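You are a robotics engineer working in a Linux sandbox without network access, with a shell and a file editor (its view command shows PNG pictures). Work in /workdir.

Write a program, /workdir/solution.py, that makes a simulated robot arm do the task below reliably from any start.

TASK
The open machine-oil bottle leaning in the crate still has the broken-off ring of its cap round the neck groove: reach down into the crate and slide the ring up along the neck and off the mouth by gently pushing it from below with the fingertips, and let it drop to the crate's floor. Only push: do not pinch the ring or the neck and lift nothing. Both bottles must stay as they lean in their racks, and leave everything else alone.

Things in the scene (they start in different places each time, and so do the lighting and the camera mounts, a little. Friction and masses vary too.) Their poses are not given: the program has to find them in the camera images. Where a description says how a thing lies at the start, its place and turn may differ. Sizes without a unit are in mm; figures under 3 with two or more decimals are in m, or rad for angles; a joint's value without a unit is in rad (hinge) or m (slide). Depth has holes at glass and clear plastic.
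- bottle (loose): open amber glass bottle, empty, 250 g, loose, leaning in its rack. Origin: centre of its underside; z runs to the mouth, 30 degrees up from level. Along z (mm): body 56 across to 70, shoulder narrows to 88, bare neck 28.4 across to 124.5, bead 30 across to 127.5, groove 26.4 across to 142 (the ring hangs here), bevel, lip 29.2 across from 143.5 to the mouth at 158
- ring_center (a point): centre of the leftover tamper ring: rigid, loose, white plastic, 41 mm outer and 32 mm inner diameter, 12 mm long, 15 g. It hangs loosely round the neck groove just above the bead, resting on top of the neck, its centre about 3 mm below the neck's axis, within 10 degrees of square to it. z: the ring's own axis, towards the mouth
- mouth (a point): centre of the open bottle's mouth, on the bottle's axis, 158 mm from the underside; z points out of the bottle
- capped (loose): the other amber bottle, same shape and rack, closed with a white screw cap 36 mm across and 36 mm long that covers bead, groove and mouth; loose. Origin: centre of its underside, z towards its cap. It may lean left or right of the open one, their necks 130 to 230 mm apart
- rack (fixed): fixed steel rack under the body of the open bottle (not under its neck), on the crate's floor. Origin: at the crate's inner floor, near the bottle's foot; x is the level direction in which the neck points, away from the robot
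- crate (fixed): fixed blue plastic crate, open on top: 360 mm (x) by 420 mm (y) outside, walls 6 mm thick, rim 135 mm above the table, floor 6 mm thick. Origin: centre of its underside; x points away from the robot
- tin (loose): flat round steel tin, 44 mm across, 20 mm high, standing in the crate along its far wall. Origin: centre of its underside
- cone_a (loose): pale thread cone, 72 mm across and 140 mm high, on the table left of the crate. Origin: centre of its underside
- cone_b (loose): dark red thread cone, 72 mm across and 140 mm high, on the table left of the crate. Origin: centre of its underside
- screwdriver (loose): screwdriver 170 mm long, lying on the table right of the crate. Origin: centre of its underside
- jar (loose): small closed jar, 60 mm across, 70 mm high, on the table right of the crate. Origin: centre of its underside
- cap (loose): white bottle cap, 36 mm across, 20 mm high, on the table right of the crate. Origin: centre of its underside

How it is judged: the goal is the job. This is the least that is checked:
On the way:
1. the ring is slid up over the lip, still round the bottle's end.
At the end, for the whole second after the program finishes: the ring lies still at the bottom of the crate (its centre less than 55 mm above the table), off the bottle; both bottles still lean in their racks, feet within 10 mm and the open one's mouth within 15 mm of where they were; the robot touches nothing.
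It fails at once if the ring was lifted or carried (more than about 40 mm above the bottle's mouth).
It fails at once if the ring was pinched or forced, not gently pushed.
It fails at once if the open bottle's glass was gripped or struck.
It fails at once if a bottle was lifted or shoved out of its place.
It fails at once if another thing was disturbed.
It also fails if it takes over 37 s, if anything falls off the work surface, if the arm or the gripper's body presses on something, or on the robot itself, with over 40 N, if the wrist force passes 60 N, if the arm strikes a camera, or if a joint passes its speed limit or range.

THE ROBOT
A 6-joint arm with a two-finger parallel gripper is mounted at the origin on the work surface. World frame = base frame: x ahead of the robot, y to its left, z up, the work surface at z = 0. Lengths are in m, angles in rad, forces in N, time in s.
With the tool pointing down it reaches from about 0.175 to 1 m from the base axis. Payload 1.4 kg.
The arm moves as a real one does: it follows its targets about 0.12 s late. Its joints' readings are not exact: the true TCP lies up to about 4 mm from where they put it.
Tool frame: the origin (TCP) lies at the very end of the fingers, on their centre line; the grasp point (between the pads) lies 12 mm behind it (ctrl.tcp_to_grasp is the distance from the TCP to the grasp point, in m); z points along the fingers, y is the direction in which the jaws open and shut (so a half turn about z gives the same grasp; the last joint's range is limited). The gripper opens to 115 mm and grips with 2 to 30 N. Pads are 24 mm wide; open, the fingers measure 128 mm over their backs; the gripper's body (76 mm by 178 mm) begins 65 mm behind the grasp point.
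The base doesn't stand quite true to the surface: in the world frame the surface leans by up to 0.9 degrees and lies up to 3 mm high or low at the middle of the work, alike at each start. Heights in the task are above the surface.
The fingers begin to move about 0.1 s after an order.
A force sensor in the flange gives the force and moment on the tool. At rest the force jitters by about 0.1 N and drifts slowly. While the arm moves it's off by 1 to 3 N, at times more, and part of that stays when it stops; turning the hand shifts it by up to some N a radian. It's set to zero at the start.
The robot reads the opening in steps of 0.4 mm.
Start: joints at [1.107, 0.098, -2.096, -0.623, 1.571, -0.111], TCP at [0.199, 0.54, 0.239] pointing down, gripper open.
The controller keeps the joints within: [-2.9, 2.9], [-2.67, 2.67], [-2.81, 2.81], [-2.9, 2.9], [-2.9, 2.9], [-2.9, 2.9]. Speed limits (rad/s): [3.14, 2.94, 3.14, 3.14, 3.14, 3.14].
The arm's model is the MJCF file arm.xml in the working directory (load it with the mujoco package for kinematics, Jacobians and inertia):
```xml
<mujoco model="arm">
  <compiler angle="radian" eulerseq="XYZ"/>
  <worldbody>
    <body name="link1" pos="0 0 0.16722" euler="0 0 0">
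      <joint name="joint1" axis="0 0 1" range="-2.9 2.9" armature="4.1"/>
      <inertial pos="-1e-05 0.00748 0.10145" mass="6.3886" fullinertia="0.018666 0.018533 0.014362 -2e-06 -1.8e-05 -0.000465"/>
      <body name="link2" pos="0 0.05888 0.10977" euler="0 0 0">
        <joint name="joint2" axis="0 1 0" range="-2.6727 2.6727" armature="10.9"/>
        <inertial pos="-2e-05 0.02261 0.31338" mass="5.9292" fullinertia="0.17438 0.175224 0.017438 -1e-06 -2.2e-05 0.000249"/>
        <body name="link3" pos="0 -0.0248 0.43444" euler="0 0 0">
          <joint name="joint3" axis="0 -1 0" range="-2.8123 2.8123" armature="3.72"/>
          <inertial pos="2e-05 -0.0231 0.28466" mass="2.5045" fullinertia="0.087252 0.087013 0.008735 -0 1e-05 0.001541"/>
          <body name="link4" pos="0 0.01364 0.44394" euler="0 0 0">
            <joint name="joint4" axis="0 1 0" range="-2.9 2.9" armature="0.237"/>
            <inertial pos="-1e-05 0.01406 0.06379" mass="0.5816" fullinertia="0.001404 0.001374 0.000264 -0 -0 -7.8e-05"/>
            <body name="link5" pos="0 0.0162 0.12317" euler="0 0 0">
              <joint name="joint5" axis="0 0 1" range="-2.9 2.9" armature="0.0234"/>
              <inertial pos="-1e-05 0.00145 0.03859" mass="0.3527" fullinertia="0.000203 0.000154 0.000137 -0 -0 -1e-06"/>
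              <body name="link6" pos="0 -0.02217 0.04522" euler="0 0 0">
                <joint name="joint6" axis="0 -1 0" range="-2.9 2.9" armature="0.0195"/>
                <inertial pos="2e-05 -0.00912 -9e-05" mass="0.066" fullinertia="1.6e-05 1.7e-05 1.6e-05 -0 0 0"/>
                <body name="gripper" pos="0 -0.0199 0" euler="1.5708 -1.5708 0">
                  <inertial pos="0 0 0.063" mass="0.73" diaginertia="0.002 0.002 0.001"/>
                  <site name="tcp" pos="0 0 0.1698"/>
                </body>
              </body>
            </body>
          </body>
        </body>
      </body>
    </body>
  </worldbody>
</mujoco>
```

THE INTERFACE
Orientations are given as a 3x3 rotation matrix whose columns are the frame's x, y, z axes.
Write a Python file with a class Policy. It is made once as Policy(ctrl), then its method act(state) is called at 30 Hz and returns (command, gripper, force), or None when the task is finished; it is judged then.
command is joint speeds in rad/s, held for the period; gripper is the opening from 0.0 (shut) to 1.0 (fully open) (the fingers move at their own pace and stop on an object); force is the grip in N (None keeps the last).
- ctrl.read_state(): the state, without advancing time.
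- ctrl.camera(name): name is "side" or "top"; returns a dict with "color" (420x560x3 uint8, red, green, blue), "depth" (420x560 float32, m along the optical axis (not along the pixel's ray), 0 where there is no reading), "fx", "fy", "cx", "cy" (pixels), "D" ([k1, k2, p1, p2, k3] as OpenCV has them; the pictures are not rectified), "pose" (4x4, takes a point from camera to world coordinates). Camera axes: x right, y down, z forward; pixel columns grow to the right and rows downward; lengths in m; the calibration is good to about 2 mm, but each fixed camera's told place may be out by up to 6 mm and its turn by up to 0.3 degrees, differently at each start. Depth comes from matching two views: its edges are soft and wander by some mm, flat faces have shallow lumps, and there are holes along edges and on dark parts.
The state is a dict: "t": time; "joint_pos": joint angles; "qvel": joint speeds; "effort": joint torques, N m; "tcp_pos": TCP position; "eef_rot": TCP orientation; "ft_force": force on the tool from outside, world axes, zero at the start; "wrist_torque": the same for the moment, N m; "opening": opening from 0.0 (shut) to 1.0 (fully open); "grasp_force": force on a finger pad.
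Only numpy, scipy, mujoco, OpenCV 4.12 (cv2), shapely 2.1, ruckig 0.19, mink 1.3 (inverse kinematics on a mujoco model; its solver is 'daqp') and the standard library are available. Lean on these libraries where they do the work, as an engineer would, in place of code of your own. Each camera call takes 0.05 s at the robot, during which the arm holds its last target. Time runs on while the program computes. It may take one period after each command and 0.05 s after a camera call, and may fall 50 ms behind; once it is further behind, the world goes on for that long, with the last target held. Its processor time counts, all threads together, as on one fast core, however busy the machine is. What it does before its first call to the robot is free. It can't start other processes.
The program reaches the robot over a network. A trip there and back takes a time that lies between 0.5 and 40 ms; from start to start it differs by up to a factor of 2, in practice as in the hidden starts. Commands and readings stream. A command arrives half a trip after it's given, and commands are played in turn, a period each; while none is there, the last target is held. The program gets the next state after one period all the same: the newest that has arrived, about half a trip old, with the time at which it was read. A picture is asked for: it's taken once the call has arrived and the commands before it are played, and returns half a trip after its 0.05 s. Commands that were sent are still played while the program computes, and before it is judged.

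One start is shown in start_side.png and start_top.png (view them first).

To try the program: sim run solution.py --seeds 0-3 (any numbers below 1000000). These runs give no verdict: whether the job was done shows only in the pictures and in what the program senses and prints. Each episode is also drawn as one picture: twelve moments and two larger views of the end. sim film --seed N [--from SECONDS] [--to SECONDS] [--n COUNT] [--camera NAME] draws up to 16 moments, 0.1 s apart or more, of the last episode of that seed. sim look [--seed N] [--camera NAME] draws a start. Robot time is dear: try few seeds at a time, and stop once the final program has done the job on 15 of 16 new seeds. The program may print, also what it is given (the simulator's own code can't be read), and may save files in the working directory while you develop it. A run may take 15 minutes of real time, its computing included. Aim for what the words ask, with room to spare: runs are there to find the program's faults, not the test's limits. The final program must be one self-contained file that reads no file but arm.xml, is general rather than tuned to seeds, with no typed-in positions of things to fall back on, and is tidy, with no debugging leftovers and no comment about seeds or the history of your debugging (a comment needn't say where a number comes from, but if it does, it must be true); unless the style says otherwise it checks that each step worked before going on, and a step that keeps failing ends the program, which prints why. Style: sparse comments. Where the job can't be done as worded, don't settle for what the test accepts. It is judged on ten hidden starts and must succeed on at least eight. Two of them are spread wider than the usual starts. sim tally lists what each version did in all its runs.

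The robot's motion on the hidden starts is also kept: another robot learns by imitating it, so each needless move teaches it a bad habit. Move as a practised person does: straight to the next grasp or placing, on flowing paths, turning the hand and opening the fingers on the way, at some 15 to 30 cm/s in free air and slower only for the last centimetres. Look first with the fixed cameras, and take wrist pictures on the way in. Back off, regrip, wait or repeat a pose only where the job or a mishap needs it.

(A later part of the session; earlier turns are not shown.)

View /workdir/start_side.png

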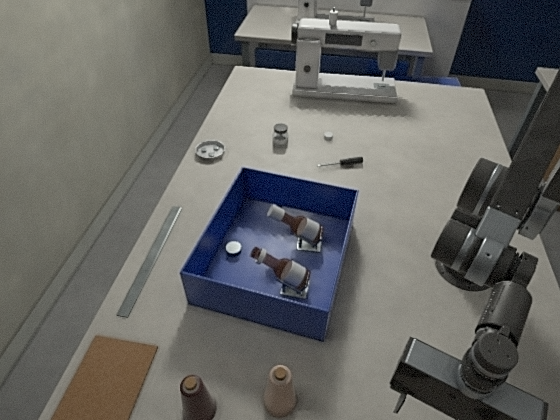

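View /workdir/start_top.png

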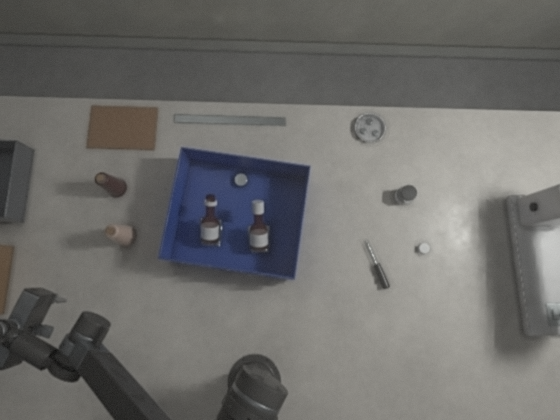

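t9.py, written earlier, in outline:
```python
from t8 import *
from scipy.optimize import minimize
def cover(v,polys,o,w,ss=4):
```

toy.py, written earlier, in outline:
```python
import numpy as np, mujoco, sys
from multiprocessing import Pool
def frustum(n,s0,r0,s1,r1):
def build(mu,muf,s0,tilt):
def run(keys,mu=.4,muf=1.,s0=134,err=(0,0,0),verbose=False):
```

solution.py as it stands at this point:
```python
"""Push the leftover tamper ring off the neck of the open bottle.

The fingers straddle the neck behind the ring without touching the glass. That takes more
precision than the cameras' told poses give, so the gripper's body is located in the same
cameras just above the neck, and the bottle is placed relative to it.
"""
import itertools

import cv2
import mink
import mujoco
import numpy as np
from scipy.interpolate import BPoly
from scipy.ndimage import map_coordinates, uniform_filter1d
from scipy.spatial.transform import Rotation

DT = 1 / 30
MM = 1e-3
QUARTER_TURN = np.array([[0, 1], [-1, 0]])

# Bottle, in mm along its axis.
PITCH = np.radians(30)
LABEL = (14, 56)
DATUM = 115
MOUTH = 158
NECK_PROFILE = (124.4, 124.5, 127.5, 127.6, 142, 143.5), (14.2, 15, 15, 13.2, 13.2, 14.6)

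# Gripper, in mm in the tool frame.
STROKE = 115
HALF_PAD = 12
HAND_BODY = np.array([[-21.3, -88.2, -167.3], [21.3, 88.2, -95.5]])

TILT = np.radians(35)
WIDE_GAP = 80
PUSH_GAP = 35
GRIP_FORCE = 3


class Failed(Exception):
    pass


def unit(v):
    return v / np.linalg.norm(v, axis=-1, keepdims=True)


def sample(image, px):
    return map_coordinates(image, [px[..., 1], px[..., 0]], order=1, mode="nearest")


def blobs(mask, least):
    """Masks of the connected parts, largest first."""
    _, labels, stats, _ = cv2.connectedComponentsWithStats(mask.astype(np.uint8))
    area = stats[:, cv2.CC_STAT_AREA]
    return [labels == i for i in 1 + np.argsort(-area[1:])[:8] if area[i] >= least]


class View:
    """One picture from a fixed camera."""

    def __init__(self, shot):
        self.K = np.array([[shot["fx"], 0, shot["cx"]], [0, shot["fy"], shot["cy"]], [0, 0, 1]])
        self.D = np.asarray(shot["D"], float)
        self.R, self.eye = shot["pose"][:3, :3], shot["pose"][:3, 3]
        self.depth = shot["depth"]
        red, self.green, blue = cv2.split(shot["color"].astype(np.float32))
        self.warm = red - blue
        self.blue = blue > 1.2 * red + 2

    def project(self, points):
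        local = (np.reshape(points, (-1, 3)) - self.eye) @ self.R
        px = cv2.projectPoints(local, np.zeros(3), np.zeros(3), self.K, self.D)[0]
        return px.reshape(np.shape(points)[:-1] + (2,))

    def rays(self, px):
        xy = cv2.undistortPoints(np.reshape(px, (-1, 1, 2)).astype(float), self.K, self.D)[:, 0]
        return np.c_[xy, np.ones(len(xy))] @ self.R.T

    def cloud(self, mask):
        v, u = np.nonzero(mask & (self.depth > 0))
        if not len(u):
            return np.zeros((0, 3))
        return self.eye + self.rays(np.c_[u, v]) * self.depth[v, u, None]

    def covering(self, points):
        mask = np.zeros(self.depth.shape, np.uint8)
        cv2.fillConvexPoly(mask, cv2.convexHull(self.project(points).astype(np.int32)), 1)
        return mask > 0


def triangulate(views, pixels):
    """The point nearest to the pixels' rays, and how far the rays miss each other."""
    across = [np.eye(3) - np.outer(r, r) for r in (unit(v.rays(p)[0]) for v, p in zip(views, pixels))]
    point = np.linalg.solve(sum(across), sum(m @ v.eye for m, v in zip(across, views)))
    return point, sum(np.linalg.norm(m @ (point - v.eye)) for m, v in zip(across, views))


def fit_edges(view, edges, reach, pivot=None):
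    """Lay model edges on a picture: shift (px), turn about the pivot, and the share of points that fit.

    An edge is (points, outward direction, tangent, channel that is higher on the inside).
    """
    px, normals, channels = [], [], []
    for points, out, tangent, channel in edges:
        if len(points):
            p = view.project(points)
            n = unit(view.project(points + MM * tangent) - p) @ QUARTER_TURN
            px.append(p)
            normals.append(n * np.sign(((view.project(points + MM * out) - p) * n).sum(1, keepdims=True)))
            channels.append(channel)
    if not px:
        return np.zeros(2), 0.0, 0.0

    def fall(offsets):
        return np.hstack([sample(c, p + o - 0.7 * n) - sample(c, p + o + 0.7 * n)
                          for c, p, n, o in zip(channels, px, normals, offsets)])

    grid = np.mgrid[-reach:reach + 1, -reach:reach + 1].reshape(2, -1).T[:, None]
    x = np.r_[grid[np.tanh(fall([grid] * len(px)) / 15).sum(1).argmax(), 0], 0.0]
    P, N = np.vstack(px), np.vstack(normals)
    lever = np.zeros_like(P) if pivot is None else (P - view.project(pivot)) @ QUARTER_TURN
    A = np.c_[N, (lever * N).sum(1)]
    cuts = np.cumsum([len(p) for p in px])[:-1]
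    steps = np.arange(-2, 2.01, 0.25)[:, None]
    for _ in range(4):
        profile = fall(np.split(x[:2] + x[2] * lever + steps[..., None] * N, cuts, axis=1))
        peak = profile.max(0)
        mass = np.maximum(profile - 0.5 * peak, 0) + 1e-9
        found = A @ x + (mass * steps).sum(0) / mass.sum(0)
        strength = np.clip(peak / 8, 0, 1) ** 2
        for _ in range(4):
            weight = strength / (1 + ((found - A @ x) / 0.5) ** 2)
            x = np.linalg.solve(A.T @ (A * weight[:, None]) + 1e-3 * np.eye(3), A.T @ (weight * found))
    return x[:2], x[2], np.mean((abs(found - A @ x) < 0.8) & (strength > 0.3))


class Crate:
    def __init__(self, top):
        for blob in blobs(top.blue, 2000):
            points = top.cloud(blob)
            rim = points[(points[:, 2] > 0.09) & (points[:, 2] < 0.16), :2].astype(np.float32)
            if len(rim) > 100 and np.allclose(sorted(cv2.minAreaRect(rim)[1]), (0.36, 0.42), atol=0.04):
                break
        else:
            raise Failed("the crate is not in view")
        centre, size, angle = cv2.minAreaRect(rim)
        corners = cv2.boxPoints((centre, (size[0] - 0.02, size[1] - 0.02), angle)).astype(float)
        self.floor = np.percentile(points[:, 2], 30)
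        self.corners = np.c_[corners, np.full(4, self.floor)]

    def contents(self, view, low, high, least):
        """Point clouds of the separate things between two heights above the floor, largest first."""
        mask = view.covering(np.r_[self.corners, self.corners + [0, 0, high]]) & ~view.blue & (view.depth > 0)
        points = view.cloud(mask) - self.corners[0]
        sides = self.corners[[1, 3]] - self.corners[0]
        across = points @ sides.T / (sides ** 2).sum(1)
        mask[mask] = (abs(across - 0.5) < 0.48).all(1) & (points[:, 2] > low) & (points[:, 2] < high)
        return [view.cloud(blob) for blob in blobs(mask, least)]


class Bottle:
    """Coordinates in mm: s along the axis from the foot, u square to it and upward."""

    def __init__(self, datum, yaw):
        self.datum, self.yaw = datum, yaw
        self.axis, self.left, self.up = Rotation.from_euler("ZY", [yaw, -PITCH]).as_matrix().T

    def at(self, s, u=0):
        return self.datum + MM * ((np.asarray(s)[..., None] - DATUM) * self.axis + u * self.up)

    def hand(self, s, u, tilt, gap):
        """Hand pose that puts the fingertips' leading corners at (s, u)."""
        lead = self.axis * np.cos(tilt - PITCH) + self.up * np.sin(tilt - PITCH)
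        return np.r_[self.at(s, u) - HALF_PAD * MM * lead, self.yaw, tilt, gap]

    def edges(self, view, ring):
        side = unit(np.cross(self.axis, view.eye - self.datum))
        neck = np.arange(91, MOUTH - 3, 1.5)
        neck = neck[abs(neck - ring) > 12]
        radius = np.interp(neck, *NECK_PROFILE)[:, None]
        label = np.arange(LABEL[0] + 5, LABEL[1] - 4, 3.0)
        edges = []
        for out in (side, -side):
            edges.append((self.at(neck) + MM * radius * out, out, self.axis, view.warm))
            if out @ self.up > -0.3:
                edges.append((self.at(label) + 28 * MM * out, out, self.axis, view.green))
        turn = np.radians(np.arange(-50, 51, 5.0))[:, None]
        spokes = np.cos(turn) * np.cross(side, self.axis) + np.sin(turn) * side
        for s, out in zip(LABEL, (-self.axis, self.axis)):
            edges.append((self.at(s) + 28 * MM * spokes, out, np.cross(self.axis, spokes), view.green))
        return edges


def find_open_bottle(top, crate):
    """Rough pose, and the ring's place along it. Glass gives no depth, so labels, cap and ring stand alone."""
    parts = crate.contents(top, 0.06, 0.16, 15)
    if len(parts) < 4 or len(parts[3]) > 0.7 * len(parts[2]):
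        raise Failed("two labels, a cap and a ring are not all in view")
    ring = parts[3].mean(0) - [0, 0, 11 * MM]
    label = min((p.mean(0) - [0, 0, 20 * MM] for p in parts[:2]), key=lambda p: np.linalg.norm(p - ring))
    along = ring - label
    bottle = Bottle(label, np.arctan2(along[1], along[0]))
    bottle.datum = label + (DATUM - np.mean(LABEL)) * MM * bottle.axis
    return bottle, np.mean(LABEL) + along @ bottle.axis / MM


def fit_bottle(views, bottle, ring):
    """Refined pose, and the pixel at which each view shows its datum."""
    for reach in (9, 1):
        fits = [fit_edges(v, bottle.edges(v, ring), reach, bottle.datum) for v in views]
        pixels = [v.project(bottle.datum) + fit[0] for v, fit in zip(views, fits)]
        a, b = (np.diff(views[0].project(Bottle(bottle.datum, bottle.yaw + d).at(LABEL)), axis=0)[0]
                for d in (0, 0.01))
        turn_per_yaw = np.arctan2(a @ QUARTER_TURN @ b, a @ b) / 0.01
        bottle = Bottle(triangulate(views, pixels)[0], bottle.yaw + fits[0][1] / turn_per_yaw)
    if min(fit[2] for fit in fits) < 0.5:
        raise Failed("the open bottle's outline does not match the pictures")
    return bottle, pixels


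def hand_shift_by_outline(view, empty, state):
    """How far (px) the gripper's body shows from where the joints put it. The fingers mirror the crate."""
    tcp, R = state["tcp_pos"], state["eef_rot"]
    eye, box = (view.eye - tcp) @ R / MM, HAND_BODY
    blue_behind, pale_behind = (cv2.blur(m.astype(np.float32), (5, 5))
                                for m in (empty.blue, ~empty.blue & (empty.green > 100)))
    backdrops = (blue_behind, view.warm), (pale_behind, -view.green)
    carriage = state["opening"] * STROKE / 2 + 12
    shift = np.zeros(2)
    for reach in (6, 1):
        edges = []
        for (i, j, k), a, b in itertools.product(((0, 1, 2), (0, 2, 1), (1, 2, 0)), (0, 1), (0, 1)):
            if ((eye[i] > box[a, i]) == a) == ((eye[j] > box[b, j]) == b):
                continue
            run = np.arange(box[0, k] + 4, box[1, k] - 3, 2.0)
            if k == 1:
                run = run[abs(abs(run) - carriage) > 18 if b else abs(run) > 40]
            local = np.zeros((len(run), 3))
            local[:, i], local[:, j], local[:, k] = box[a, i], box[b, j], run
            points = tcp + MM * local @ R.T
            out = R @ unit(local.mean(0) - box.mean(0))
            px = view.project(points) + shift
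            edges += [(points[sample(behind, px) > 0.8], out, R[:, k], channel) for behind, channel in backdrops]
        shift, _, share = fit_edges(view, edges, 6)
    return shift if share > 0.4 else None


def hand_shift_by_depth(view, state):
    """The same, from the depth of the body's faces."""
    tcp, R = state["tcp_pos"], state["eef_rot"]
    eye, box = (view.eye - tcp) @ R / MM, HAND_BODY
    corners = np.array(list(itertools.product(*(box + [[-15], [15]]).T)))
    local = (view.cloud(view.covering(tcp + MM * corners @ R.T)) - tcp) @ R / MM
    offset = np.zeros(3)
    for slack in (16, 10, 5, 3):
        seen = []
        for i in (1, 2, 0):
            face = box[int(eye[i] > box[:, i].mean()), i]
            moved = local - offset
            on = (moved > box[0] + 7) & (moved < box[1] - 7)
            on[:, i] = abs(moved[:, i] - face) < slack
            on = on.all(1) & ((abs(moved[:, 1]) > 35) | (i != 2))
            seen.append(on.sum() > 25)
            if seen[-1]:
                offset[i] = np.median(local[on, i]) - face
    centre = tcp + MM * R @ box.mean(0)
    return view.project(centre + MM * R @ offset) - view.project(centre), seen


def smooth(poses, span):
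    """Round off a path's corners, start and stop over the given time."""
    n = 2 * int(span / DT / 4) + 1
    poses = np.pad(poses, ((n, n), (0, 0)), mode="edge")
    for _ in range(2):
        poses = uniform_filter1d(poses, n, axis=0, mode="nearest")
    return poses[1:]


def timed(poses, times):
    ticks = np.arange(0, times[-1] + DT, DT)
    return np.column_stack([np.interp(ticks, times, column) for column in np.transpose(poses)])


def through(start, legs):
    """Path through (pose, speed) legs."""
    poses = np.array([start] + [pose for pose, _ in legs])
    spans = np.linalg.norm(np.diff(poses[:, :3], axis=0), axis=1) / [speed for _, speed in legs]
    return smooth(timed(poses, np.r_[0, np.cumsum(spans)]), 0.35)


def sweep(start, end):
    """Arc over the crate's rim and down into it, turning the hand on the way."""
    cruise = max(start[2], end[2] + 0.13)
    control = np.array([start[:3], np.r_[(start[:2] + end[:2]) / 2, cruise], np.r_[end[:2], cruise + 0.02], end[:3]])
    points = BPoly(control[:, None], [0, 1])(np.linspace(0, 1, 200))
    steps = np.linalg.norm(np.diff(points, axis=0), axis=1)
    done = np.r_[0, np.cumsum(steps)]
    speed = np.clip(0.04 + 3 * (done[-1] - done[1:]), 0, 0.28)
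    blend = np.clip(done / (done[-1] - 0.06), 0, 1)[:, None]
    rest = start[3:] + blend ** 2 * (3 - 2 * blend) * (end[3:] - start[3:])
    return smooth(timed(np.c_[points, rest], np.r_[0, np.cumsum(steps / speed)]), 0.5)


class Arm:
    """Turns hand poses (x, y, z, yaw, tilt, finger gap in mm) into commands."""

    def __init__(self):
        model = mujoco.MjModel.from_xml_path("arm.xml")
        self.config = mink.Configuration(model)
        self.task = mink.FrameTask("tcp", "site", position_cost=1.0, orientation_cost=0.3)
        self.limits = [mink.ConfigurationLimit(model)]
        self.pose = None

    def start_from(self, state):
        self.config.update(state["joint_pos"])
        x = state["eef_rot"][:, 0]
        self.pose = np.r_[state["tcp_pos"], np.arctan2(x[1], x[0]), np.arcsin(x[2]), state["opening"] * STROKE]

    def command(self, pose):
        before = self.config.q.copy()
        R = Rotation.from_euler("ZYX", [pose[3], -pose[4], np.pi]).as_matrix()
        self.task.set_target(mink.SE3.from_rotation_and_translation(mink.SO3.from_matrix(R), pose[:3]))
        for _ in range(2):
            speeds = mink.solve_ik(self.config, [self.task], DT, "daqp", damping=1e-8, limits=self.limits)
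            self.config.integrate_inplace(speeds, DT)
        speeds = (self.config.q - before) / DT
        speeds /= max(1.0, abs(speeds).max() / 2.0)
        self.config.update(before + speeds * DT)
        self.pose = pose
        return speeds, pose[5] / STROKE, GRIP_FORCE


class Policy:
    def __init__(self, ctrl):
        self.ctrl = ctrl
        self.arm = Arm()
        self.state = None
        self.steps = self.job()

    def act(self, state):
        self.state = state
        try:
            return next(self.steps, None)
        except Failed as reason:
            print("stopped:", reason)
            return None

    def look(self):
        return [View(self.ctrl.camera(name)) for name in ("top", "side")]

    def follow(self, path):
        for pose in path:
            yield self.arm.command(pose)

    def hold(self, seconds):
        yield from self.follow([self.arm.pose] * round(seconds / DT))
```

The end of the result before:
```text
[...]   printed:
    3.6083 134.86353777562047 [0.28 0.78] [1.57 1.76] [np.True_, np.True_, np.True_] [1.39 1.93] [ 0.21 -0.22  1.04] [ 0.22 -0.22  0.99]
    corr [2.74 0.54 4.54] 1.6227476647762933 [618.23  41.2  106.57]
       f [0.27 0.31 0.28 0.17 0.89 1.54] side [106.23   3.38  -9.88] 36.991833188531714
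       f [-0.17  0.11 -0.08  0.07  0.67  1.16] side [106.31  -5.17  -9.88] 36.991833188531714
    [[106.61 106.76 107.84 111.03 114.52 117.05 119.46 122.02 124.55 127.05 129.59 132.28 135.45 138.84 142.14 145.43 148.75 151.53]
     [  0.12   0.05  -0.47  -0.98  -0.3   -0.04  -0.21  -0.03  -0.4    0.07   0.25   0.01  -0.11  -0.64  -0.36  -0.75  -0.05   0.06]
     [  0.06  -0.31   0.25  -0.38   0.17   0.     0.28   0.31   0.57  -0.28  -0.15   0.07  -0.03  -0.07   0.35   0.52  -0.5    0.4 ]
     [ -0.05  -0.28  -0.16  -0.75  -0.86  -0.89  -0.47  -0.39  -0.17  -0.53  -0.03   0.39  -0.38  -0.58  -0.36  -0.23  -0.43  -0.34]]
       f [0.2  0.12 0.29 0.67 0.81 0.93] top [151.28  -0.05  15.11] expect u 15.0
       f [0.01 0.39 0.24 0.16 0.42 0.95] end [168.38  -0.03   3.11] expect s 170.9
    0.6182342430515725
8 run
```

```bash
cd /workdir; cat > zf.py <<'E'
import cv2,numpy as np,glob,os,sys,subprocess
seed,t0,t1,cam,x,y,w=sys.argv[1:8];x,y,w=float(x)/560,float(y)/420,float(w)
f=subprocess.check_output(f'sim film --seed {seed} --from {t0} --to {t1} --n 6 --camera {cam}',shell=True,text=True).split()[-1]
im=cv2.imread(f);h,W=im.shape[0]//2,im.shape[1]//3;r=int(w/560*W/2)
T=[cv2.resize(im[i*h:(i+1)*h,j*W:(j+1)*W][int(h*y)-r:int(h*y)+r,int(W*x)-r:int(W*x)+r],(330,330),interpolation=cv2.INTER_CUBIC) for i in range(2) for j in range(3)]
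cv2.imwrite(sys.argv[8],(255*(np.hstack(T)/255)**.7).astype('u1'))
E
python zf.py 0 9 12 top 320 195 60 a1.png; python zf.py 0 12.3 15 top 320 195 60 a2.png; python zf.py 0 9 12 side 295 160 70 a3.png;  python zf.py 0 12.3 15 side 295 160 70 a4.png; python -c "
import cv2,numpy as np;cv2.imwrite('o.png',np.vstack([cv2.imread('a%d.png'%i) for i in (1,2,3,4)]))"
```

View /workdir/o.png

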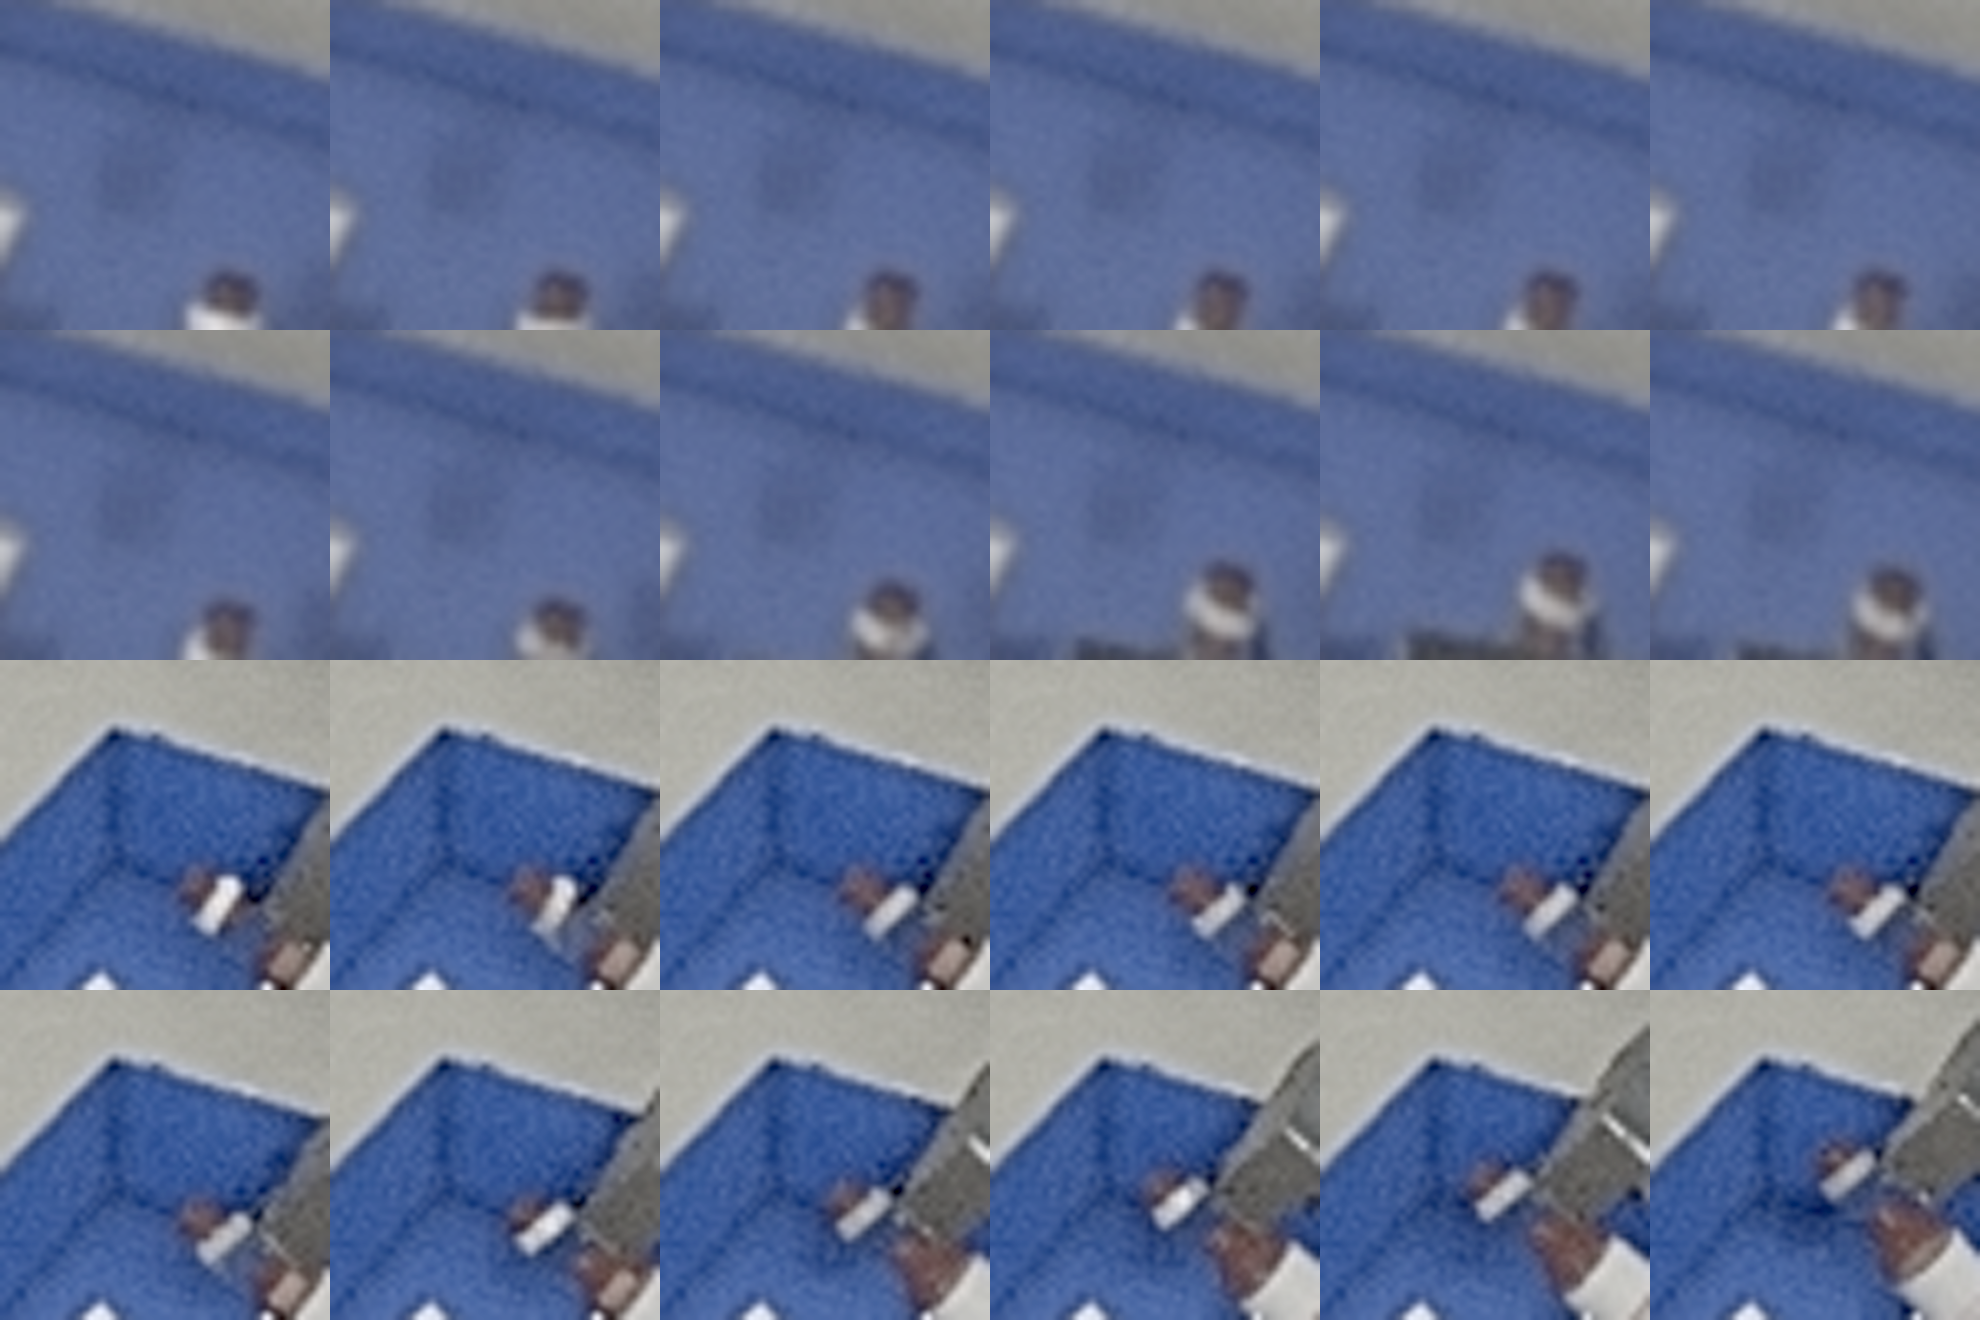

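```bash
cd /workdir; sed -i 's/^LABEL = (14, 56)/LABEL = (16, 58)/' solution.py; cat > t10.py <<'E'
from t9 import *
def data():
    for f in sorted(glob.glob('tch/*')+glob.glob('tch2/*')):
        raw,res=pickle.load(open(f,'rb'))
        if f=='tch/0.5016.pkl': continue
        if f[3]=='/': yield f,raw[:4],(res[1]+res[2])/2,(res[0],13.9),None
        else: yield f,raw,(res[0]+res[1])/2,(res[2],15.2) if '5016' not in f else None,res[3] if '5016' not in f else None
if __name__=='__main__':
  for f,raw,mid,tp,end in data():
    V=[View(c) for _,c in raw];cr=Crate(V[0]);b0,ring=find_open_bottle(V[0],cr);b,px=fit_bottle(V[:2],b0,ring);print(f,b.datum,np.degrees(b.yaw).round())
    for i,j in ((2,3),(4,5),(6,5),(7,8))[:1 if len(raw)==4 else 4]:
        st=raw[i][0];a=hand_shift_by_outline(V[i],V[0],st);c,_=hand_shift_by_depth(V[j],raw[j][0]);c2=hand_shift_by_outline(V[j],V[1],raw[j][0]);E=[]
        for cc in (c,c if c2 is None else c2):
            p,miss=triangulate(V[:2],[px[0]-a,px[1]-cc]);E.append(np.array([(mid-p)@b.left*1e3,(tp[0]-p)@b.up*1e3-tp[1] if tp else np.nan,(end-p)@b.axis*1e3+115-170.7 if end is not None else np.nan,miss*1e3]))
        print('   ',a,*E,'fing',*fing(V[i],raw[i][1],raw[0][1],st,a))
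E
python t10.py
```

```text
tch/0.4989.pkl [0.5  0.2  0.11] 7.0
    [1.56 0.09] [-0.63 -1.49   nan  0.14] [-1.22  1.39   nan  0.87] fing [-1.5 -0.5] -1.0 [-2.25  3.5 ] -2.25
tch/0.5216.pkl [0.53 0.13 0.1 ] 19.0
    [ 0.   -2.15] [-1.83 -1.14   nan  0.46] [-1.93  0.16   nan  0.44] fing [-1.  -1.5] -1.0 [-1.25 -3.  ] -2.25
tch/0.5721.pkl [0.57 0.23 0.1 ] -18.0
    [0.23 0.17] [0.63 0.96  nan 0.7 ] [-0.18  3.83   nan  0.4 ] fing [-1.5 -0.5] -0.75 [ 0.25 -2.  ] -2.0
tch2/0.5016.pkl [ 0.5  -0.22  0.1 ] -11.0
    [-0.76 -1.  ] [1.11  nan  nan 1.07] [1.04  nan  nan 0.63] fing [3.   0.25] 1.75 [3.5 4. ] 3.5
    [-0.71 -1.  ] [0.79  nan  nan 0.77] [0.91  nan  nan 0.9 ] fing [3.  2.5] 3.0 [2.75 3.25] 3.25
    [-0.75 -0.99] [0.92  nan  nan 0.82] [1.04  nan  nan 0.85] fing [2.25 1.75] 1.75 [2.75 4.  ] 3.25
    [-0.56 -0.88] [0.28  nan  nan 1.91] [0.18  nan  nan 0.02] fing [ 2.   -0.75] 0.75 [2.   0.75] 0.75
tch2/0.5089.pkl [ 0.52 -0.2   0.1 ] -24.0
    [-0.33 -2.  ] [-0.45 -3.56  0.48  2.17] [ 0.02 -4.38  1.48  0.46] fing [1.25 2.5 ] 2.0 [4.   0.75] 0.75
    [-0.29 -1.96] [-0.61 -2.98  0.6   2.25] [-0.17 -4.33  1.43  0.43] fing [-0.25  3.  ] 1.5 [4.   0.75] 0.75
    [-0.26 -1.95] [-0.69 -3.04  0.58  2.2 ] [-0.25 -4.4   1.41  0.48] fing [0.25 3.25] 1.0 [0.75 2.  ] 1.5
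    [-0.21 -1.82] [-0.99 -3.12  0.35  1.96] [-1.39 30.71  5.43 16.28] fing [0.75 1.5 ] 1.0 [-0.25  0.75] 0.75
tch2/0.5331.pkl [ 0.53 -0.1   0.11] 13.0
    [-3.29  2.21] [ 1.24  0.22 -0.17  1.66] [ 1.34 -0.41 -1.22  0.12] fing [ 3.  -0.5] 2.0 [4.  2.5] 2.5
    [-3.21  2.17] [0.95 0.68 0.42 2.32] [ 1.06 -0.56 -1.22  0.11] fing [1.25 0.  ] 0.75 [3.25 2.25] 2.25
    [-3.22  2.18] [0.99 0.71 0.41 2.37] [ 1.1  -0.53 -1.22  0.16] fing [3.5 0. ] 1.75 [3.75 2.25] 2.5
    [-3.21  2.3 ] [1.24 2.33 0.49 2.07] [ 1.36  0.97 -1.3   0.33] fing [3.25 1.25] 3.0 [3.25 2.5 ] 2.5
tch2/0.5564.pkl [0.55 0.02 0.1 ] -22.0
    [0.83 2.16] [-1.37 -1.93 -0.6   1.73] [-1.57 -0.78 -0.35  1.32] fing [-2.75 -3.5 ] -3.25 [-2.25 -3.5 ] -2.25
    [0.8  2.16] [-1.19 -2.87 -1.02  1.66] [-1.39 -1.2  -0.37  1.66] fing [-2.5  -3.75] -2.5 [-2.25  0.25] -2.25
    [0.83 2.15] [-1.24 -2.95 -1.02  1.64] [-1.45 -1.28 -0.37  1.63] fing [-2.75 -3.  ] -2.75 [-2.5 -4. ] -2.5
    [0.83 1.91] [-0.93 -3.63 -0.52  1.59] [-1.31 -2.01 -0.54  0.29] fing [-4.  -3.5] -3.75 [-2. -3.] -2.0
tch2/0.5804.pkl [0.58 0.07 0.1 ] -9.0
    [1.16 1.51] [-1.21 -2.14 -2.26  0.69] [-1.55  1.72  0.29  1.33] fing [-2.   -3.25] -2.75 [-2.75 -1.5 ] -2.25
    [1.1  1.47] [-1.11 -0.66 -1.    0.43] [-1.37  1.82  0.32  1.12] fing [-1.25 -4.  ] -2.75 [-2.75 -1.75] -1.75
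    [1.13 1.52] [-1.22 -0.74 -1.1   0.59] [-1.48  1.74  0.22  1.28] fing [-2.25 -2.75] -2.5 [-2.75 -0.75] -1.5
    [1.07 1.36] [-0.85 -2.02 -1.55  0.33] [-1.32  1.81  0.01  0.17] fing [-0.5  -1.75] -1.0 [-1.25 -0.75] -1.25
tch2/0.5880.pkl [ 0.58 -0.23  0.11] -5.0
    [1.25 0.24] [0.69 2.06 0.28 0.07] [ 0.29 -0.52 -0.93  0.71] fing [1.5  1.25] 1.25 [-0.75  1.75] 1.75
    [1.2  0.24] [0.66 0.15 0.   0.64] [ 0.48 -0.51 -0.8   0.47] fing [0.25 0.5 ] 0.25 [4. 2.] 2.0
    [1.22 0.26] [ 0.58  0.11 -0.04  0.72] [ 0.4  -0.56 -0.85  0.39] fing [2. 2.] 2.0 [-0.5  2. ] 2.0
    [1.18 0.25] [ 0.39 -1.54 -1.09  0.26] [ 0.62  0.79 -0.83  1.27] fing [3.25 1.25] 2.5 [0.75 1.75] 1.75
tch2/0.6130.pkl [0.61 0.03 0.1 ] -2.0
    [1.02 1.  ] [-1.11 -1.7  -0.49  2.38] [-1.25  0.25 -0.01  2.16] fing [-1.75 -2.5 ] -2.5 [-1.75 -2.5 ] -1.75
    [1.02 0.97] [-1.19 -0.78 -0.8   1.02] [-1.26  0.43  0.05  1.94] fing [-1.75 -4.  ] -3.5 [-1.   -1.75] -1.75
    [1.01 0.96] [-1.15 -0.73 -0.78  1.  ] [-1.22  0.48  0.07  1.93] fing [-1.  -2.5] -2.0 [-1.75 -2.5 ] -1.75
    [0.99 0.97] [-1.09 -0.54 -0.5   1.48] [-1.18  0.72 -0.03  1.65] fing [-3.   -2.75] -2.75 [-1.5 -2. ] -1.25
tch2/0.6182.pkl [0.61 0.04 0.1 ] 25.0
    [0.28 0.78] [-0.91 -0.16 -0.36  1.63] [-1.   -0.95 -0.44  1.97] fing [-1.25  1.5 ] 0.5 [1.5  0.25] 0.75
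    [0.23 0.71] [-0.76  0.02 -0.26  1.11] [-0.92 -0.77 -0.14  1.88] fing [1.75 0.5 ] 0.75 [1.   0.75] 0.75
    [0.27 0.68] [-0.88 -0.08 -0.3   1.02] [-1.05 -0.87 -0.17  1.79] fing [0.   0.75] 0.75 [1.5 1. ] 1.0
    [0.29 0.64] [-1.03 -1.59 -0.69  0.99] [-0.81  1.25 -0.16  0.24] fing [-1.5  -2.25] -1.5 [-1.    0.25] 0.25
```

```bash
cd /workdir; cat > t11.py <<'E'
from t10 import *
rows=[]
for f,raw,mid,tp,end in data():
    V=[View(c) for _,c in raw];cr=Crate(V[0]);b0,ring=find_open_bottle(V[0],cr);b,px=fit_bottle(V[:2],b0,ring)
    i=2;st=raw[i][0];v=V[i];a=hand_shift_by_outline(v,V[0],st);c,_=hand_shift_by_depth(V[3],raw[3][0]);p,_=triangulate(V[:2],[px[0]-a,px[1]-c]);e=(mid-p)@b.left
    a=a+v.project(p)-v.project(p+e*b.left)
    tcp,R=st['tcp_pos'],st['eef_rot'];eye=(v.eye-tcp)@R/MM;box=HAND_BODY;out=[]
    for (i,j,k),A,B in itertools.product(((0,1,2),(1,2,0)),(0,1),(0,1)):
        if ((eye[i]>box[A,i])==A)==((eye[j]>box[B,j])==B): continue
        run=np.arange(box[0,k]+6,box[1,k]-5,2.);L=np.zeros((len(run),3));L[:,i],L[:,j],L[:,k]=box[A,i],box[B,j],run
        W=tcp+MM*L@R.T;P=v.project(W)+a;n=unit(P[-1]-P[0])@QUARTER_TURN;n*=np.sign(n@(P.mean(0)-a-v.project(tcp+MM*R@box.mean(0))))
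        s=np.arange(-3,3.01,.25)[:,None,None];r=[]
        for ch in (v.warm,v.green):
            g=(sample(ch,P+(s-.7)*n)-sample(ch,P+(s+.7)*n)).mean(1)
            if ch is v.green: g=abs(g)
            m=np.maximum(g-.5*g.max(),0);r.append('%5.1f(%2d)'%((m*s[:,0,0]).sum()/m.sum()*2.9,g.max()))
        name=('front' if A else 'rear') if k==2 else ('bot' if B else 'top');side='R' if L[0,1]>0 else 'L'
        out.append((side+name).ljust(7)+' '.join(r))
    rows.append((eye[1],f,e*1e3,sorted(out)))
for r in sorted(rows): print('%5d %s %5.2f'%(r[0],r[1][-8:-4],r[2]),' | '.join(r[3]))
E
python t11.py
```

```text
 -172 5880  0.69 Lbot     0.8(13)  -4.2(20) | Lrear    0.5(11)  -2.7(20) | Rfront  -8.7( 0)   0.9(19) | Rtop     nan( 0)   1.4(30)
 -138 5016  1.11 Lbot     0.8(14)  -2.7(25) | Lrear    1.5(13)   2.0(17) | Rfront  -0.5(13)   3.3( 2) | Rtop    -1.1(11)   5.7(14)
 -111 5331  1.24 Lbot    -0.3(16)  -2.1(29) | Lrear    1.0(15)  -6.6(21) | Rfront  -1.4(10)   8.6( 6) | Rtop    -1.3(12)  -3.9(18)
  -94 5089 -0.45 Lbot     0.8( 9)   0.3(15) | Lrear    1.1( 7)   2.3(14) | Rfront   1.1(10)   2.0(10) | Rtop     2.0(11)  -2.2( 7)
  -34 6182 -0.91 Lfront  -0.8( 8)   0.6( 5) | Ltop     1.0( 4)  -6.9(53) | Rfront   1.1(10)   2.4(17) | Rtop     0.1( 4)  -4.3(48)
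   85 6130 -1.11 Lfront  -0.7(12)   1.3( 4) | Ltop    -1.1(10)  -5.1(18) | Rfront   1.1(14)  -3.5( 2) | Rtop     1.0(14)  -1.9(16)
   90 5216 -1.83 Lfront  -3.1( 6)   5.8(47) | Ltop    -1.1( 6)   7.6(48) | Rbot     0.9(10)   1.1( 6) | Rrear    1.5( 9)   1.0( 6)
  145 5564 -1.37 Lfront  -0.2( 8)   1.2(11) | Ltop    -2.3( 2)   2.6(17) | Rbot     1.0( 7)  -0.1(17) | Rrear    1.8( 8)  -0.9(31)
  147 5804 -1.21 Lfront  -1.8( 6)   6.4(24) | Ltop    -4.8( 1)   0.2(53) | Rbot     1.0( 8)   0.6( 8) | Rrear    1.2( 6)  -7.2(28)
  205 4989 -0.63 Lfront  -1.0( 7)   7.3(10) | Ltop    -3.4( 1)   5.8(30) | Rbot     0.3(12)  -4.8(26) | Rrear    0.7(11)  -3.2(18)
  318 5721  0.63 Lfront  -2.5( 3)   0.8(42) | Ltop     5.6( 0)   0.3(54) | Rbot    -1.0(11)   0.2(16) | Rrear   -1.2(13)   0.6(15)
/workdir/t11.py:16: RuntimeWarning: invalid value encountered in scalar divide
  m=np.maximum(g-.5*g.max(),0);r.append('%5.1f(%2d)'%((m*s[:,0,0]).sum()/m.sum()*2.9,g.max()))
```

```bash
cd /workdir; cat > t12.py <<'E'
from t10 import *
def fill(z):
    ok=(z>0).astype('f4');w=cv2.GaussianBlur(ok,(0,0),1.2);return np.where(z>0,z,cv2.GaussianBlur(z,(0,0),1.2)/np.maximum(w,1e-6))
rows=[]
for f,raw,mid,tp,end in data():
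  V=[View(c) for _,c in raw];cr=Crate(V[0]);b0,ring=find_open_bottle(V[0],cr);b,px=fit_bottle(V[:2],b0,ring)
  for n in (2,4,6)[:1 if len(raw)==4 else 3]:
    st=raw[n][0];v=V[n];a=hand_shift_by_outline(v,V[0],st);c,_=hand_shift_by_depth(V[3],raw[3][0]);p,_=triangulate(V[:2],[px[0]-a,px[1]-c]);e=(mid-p)@b.left
    a=a+v.project(p)-v.project(p+e*b.left)
    tcp,R=st['tcp_pos'],st['eef_rot'];eye=(v.eye-tcp)@R/MM;box=HAND_BODY;out=[];tot={'L':[],'R':[]}
    z,z0=fill(v.depth),fill(V[0].depth)
    for (i,j,k),A,B in itertools.product(((0,1,2),(1,2,0)),(0,1),(0,1)):
        if ((eye[i]>box[A,i])==A)==((eye[j]>box[B,j])==B): continue
        run=np.arange(box[0,k]+6,box[1,k]-5,2.);L=np.zeros((len(run),3));L[:,i],L[:,j],L[:,k]=box[A,i],box[B,j],run
        W=tcp+MM*L@R.T;P=v.project(W)+a;n=unit(P[-1]-P[0])@QUARTER_TURN;n*=np.sign(n@(P.mean(0)-a-v.project(tcp+MM*R@box.mean(0))))
        s=np.arange(-3,3.01,.25)[:,None,None];ze=(W-v.eye)@v.R[:,2];Z=sample(z,P+s*n);Z0=sample(z0,P+s*n)
        occ=np.clip((Z0-Z)/(Z0-ze),0,1);r=(np.trapezoid(occ,dx=.25,axis=0)-3).mean()*2.9
        name=('front' if A else 'rear') if k==2 else ('bot' if B else 'top');side='R' if L[0,1]>0 else 'L'
        out.append((side+name).ljust(7)+'%5.1f'%r);tot[side].append(r)
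    rows.append((eye[1],f,e*1e3,sorted(out),(np.mean(tot['L'])-np.mean(tot['R']))/2))
for r in sorted(rows): print('%5d %s %5.2f  depth err %5.2f '%(r[0],r[1][-8:-4],r[2],r[4]),' | '.join(r[3]))
E
python t12.py
```

```text
 -172 5880  0.80  depth err -0.17  Lbot    -0.6 | Lrear    2.4 | Rfront   3.0 | Rtop    -0.5
 -172 5880  0.88  depth err -0.09  Lbot     0.1 | Lrear    1.5 | Rfront   2.0 | Rtop     0.0
 -172 5880  0.69  depth err -0.25  Lbot     1.0 | Lrear    2.8 | Rfront   3.4 | Rtop     1.4
 -138 5016  1.06  depth err -0.54  Lbot     0.4 | Lrear    3.0 | Rfront   2.8 | Rtop     2.8
 -138 5016  0.94  depth err -1.03  Lbot    -0.0 | Lrear    1.1 | Rfront   3.4 | Rtop     1.8
 -138 5016  1.11  depth err -0.29  Lbot     1.2 | Lrear    2.0 | Rfront   3.3 | Rtop     1.2
 -112 5331  1.01  depth err  0.42  Lbot     0.6 | Lrear    1.9 | Rfront  -0.1 | Rtop     1.0
 -112 5331  0.97  depth err  0.17  Lbot     2.5 | Lrear    0.0 | Rfront  -0.5 | Rtop     2.3
 -111 5331  1.24  depth err  0.13  Lbot     1.8 | Lrear    0.1 | Rfront   0.4 | Rtop     1.0
  -94 5089 -0.71  depth err -0.79  Lbot     1.6 | Lrear    0.9 | Rfront   2.7 | Rtop     3.0
  -94 5089 -0.62  depth err -0.71  Lbot     1.4 | Lrear    0.6 | Rfront   2.7 | Rtop     2.1
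  -94 5089 -0.45  depth err -1.27  Lbot     1.1 | Lrear    0.7 | Rfront   2.8 | Rtop     4.0
  -34 6182 -0.94  depth err -1.26  Lfront   0.8 | Ltop     1.5 | Rfront   3.0 | Rtop     4.4
  -34 6182 -0.81  depth err -1.59  Lfront   1.2 | Ltop     1.3 | Rfront   4.0 | Rtop     4.8
  -34 6182 -0.91  depth err -1.75  Lfront   1.1 | Ltop     0.5 | Rfront   3.4 | Rtop     5.1
   85 6130 -1.06  depth err -0.43  Lfront   0.7 | Ltop     0.3 | Rfront   0.7 | Rtop     1.9
   85 6130 -1.11  depth err -0.24  Lfront   1.2 | Ltop     1.8 | Rfront   1.5 | Rtop     2.5
   85 6130 -1.11  depth err -0.47  Lfront   1.0 | Ltop     1.1 | Rfront   2.1 | Rtop     1.8
   90 5216 -1.83  depth err -0.60  Lfront   1.7 | Ltop    -0.3 | Rbot     1.3 | Rrear    2.6
  145 5564 -1.37  depth err  1.01  Lfront   3.0 | Ltop     1.6 | Rbot     0.5 | Rrear    0.0
  146 5564 -1.31  depth err  0.45  Lfront   1.2 | Ltop     2.0 | Rbot     1.1 | Rrear    0.4
  146 5564 -1.36  depth err  0.45  Lfront   0.8 | Ltop     0.9 | Rbot     0.3 | Rrear   -0.4
  147 5804 -1.21  depth err -0.28  Lfront   3.2 | Ltop     2.3 | Rbot     3.0 | Rrear    3.7
  147 5804 -1.03  depth err  0.12  Lfront   3.3 | Ltop     2.3 | Rbot     2.3 | Rrear    2.9
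  147 5804 -1.14  depth err -0.21  Lfront   3.7 | Ltop     2.0 | Rbot     3.6 | Rrear    3.0
  205 4989 -0.63  depth err -0.25  Lfront   2.5 | Ltop     0.7 | Rbot     3.0 | Rrear    1.3
  318 5721  0.63  depth err  0.34  Lfront   1.9 | Ltop     1.4 | Rbot     2.3 | Rrear   -0.4
```

```bash
cd /workdir; cat > toy3.py <<'E'
from toy import *
def clear(s,u,g,a,e):
    t=np.linspace(0,24,49);a=np.radians(a);S=s+e[0]-t*np.cos(a);U=u+t*np.sin(a);r=np.hypot(U,g/2-abs(e[1]))
    R=np.interp(S,[70,88],[28,14.2]);return ((r-R)*np.where((S>70)&(S<88),.79,1)).min()
def plan(g0,a0,e,back,s0):
    u=25
    while clear(s0,u,g0,a0,e)>0: u-=.05
    u0=u+back
    K=[(0,s0,u0+6,g0,a0),(.3,s0,u0,g0,a0),(.9,s0+6,u0-1,g0,a0),(1.6,100,u0-3,32,a0-10),(2.3,108,2,33.5,18),(3,115,-7,33.5,-2),(3.6,125,-8,33.5,-5),(4.5,144,-3,33.5,-5),(5.4,165,-2,33.5,-5)]
    return K,u0
if __name__=='__main__':
  with Pool(4) as p:
    for g0,a0,s0 in ((28,45,85),(28,45,83),(24,45,85),(28,52,84),(28,40,85)):
        print(g0,a0,s0,plan(g0,a0,(0,0),1,s0)[1])
        for mu,muf in((.25,.6),(.45,1.)):
            print('   ',' | '.join(p.map(job,[(plan(g0,a0,e,1,s0)[0],mu,muf,94.5,e) for e in((0,0,0),(0,1.5,0),(1.5,0,0),(-1.5,0,0),(1.5,1.5,0),(-1.5,1.5,0))])))
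E
time python toy3.py
```

```text
28 45 85 10.749999999999783
    ok   4.0  0.0  4.3 | ok   2.8 11.6  4.6 | ok   4.1 11.5  4.5 | ok   4.0  0.0  1.0 | ok   4.1  0.0  6.1 | ok  36.2 110.9  6.0
    ok   7.3  0.0  7.0 | BAD  3.6 319.3 53.4 | ok  48.4  3.6 12.8 | BAD  6.7 524.4 75.7 | ok  23.4  1.9  9.1 | BAD 30.1 629.4 85.0
28 45 83 12.749999999999812
    ok   3.5  0.0  4.4 | ok   2.7 34.7  6.4 | ok   4.0  0.0  7.8 | BAD 57.1 305.2 39.6 | ok   2.5  0.0  7.9 | BAD 145.0 457.6 61.5
    ok   5.2  0.0  9.1 | BAD  6.6 500.5 90.5 | ok   8.0  1.4 6526.8 | BAD 199.1 798.9 89.9 | BAD  4.2  3.5 42.7 | BAD 156.2 700.2 83.5
24 45 85 12.449999999999807
    ok   3.6  0.0  4.4 | ok   3.6 64.9  9.5 | ok   3.5  2.0  4.1 | ok   3.6  0.0  3.7 | ok   3.4  0.0  7.6 | ok   9.5 133.5  9.4
    BAD  7.3 274.4 52.7 | BAD  4.4 426.2 87.3 | ok  54.9  0.0 13.3 | BAD 31.0 595.6 71.3 | BAD 27.2  4.0 43.7 | BAD 23.9 608.3 87.8
28 52 84 11.099999999999788
    ok   4.3  0.0  4.5 | ok   2.9 21.4  5.4 | ok   5.4  4.0  5.5 | ok   3.6  0.0  0.8 | ok   4.3  0.0  5.9 | ok  51.7 164.5  9.7
    ok   7.6  0.0  9.4 | BAD  3.7 397.1 79.7 | ok  28.8  0.0  7.1 | BAD  5.2 540.6 71.9 | ok  11.3  0.0 11.3 | BAD 42.8 615.2 84.0
28 40 85 12.64999999999981
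    ok   2.8  0.0  4.5 | ok   2.8 35.3  6.5 | ok   2.6  0.0  3.8 | BAD 58.9 283.0 39.7 | ok   2.7  0.0  6.7 | ok  54.3 175.5 10.2
    ok   6.4  0.0  9.1 | BAD  4.0 490.6 87.4 | ok   7.4  0.0  6.9 | BAD 77.7 747.2 83.6 | BAD  3.8  5.9 42.2 | BAD 35.1 618.2 82.1

real	0m43.579s
user	2m7.281s
sys	0m0.223s
```

```bash
cd /workdir; python -c "
from toy3 import *
print(run(plan(28,45,(0,0),1,85)[0],.45,1.,94.5,verbose=True))"
```

```text
0.0 85.0 [-1.7 -0.  94.5] [0. 0.] 0.0 0.0
0.2 85.0 [-1.3  0.1 91.6] [-4.  0.] 0.0 0.0
0.4 85.0 [-1.3  0.1 91.6] [-4.  0.] 0.0 0.0
0.6 85.0 [-1.6 -0.2 93. ] [-2.  1.] 0.62 0.0
0.8 87.0 [-1.8 -0.2 95.4] [-0.  1.] 3.74 0.0
1.0 89.0 [-1.2 -0.2 99.1] [6. 1.] 6.82 0.0
1.2 91.0 [ -1.6  -0.2 100.7] [4. 1.] 6.97 0.0
1.4 93.6 [ -2.4  -0.2 101.9] [-1.  1.] 1.41 0.0
1.6 96.1 [-2.500e+00 -1.000e-01  1.041e+02] [-1.  1.] 1.03 0.0
1.8 98.7 [-2.500e+00  1.000e-01  1.065e+02] [-1.  1.] 0.9 0.0
2.0 101.1 [-1.400e+00  1.000e-01  1.111e+02] [10.  0.] 3.03 0.0
2.2 103.4 [-2.700e+00  1.000e-01  1.128e+02] [8. 0.] 2.27 0.0
2.4 105.7 [ -4.2   0.2 113.8] [ 3. -0.] 1.4 0.0
2.6 108.0 [ -4.5  -0.3 115.3] [-2.  1.] 0.6 0.0
2.8 110.0 [ -1.6  -1.4 117.9] [-2.  2.] 0.83 0.0
3.0 112.0 [ -2.2  -1.  119.4] [0. 1.] 0.88 0.0
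3.2 114.0 [ -3.8  -0.9 119.8] [-2.  0.] 1.65 0.0
3.4 116.7 [ -1.2   0.3 122.6] [ 5. -0.] 0.19 0.0
3.6 120.0 [-1.000e+00  1.000e-01  1.261e+02] [ 7. -0.] 0.24 0.0
3.8 123.3 [-3.0e-01 -1.0e-01  1.3e+02] [12.  0.] 0.29 0.0
4.0 127.1 [ -0.7  -0.2 132.2] [ 3. -0.] 0.38 0.0
4.2 131.3 [ -2.8  -0.4 136.8] [2. 0.] 0.1 0.0
4.4 135.6 [ -1.9  -0.3 141.2] [7. 0.] 0.2 0.0
4.6 139.8 [ -1.4  -0.3 145.6] [7. 0.] 0.16 0.0
4.8 144.0 [-1.100e+00 -1.000e-01  1.494e+02] [5. 0.] 0.14 0.0
5.0 148.7 [-1.000e+00 -1.000e-01  1.541e+02] [5. 0.] 0.14 0.0
5.2 153.3 [ -1.1  -0.2 158.8] [ 5. -0.] 0.12 0.0
5.4 158.0 [ -1.1  -0.2 163.5] [ 5. -0.] 0.09 0.0
5.6 162.7 [-35.3  -0.2 157.1] [-38.  -4.] 0.01 0.0
5.8 165.0 [-3.517e+02 -3.000e-01 -2.000e+00] [-40.  11.] 0.0 0.0
ok   7.3  0.0  7.0
```

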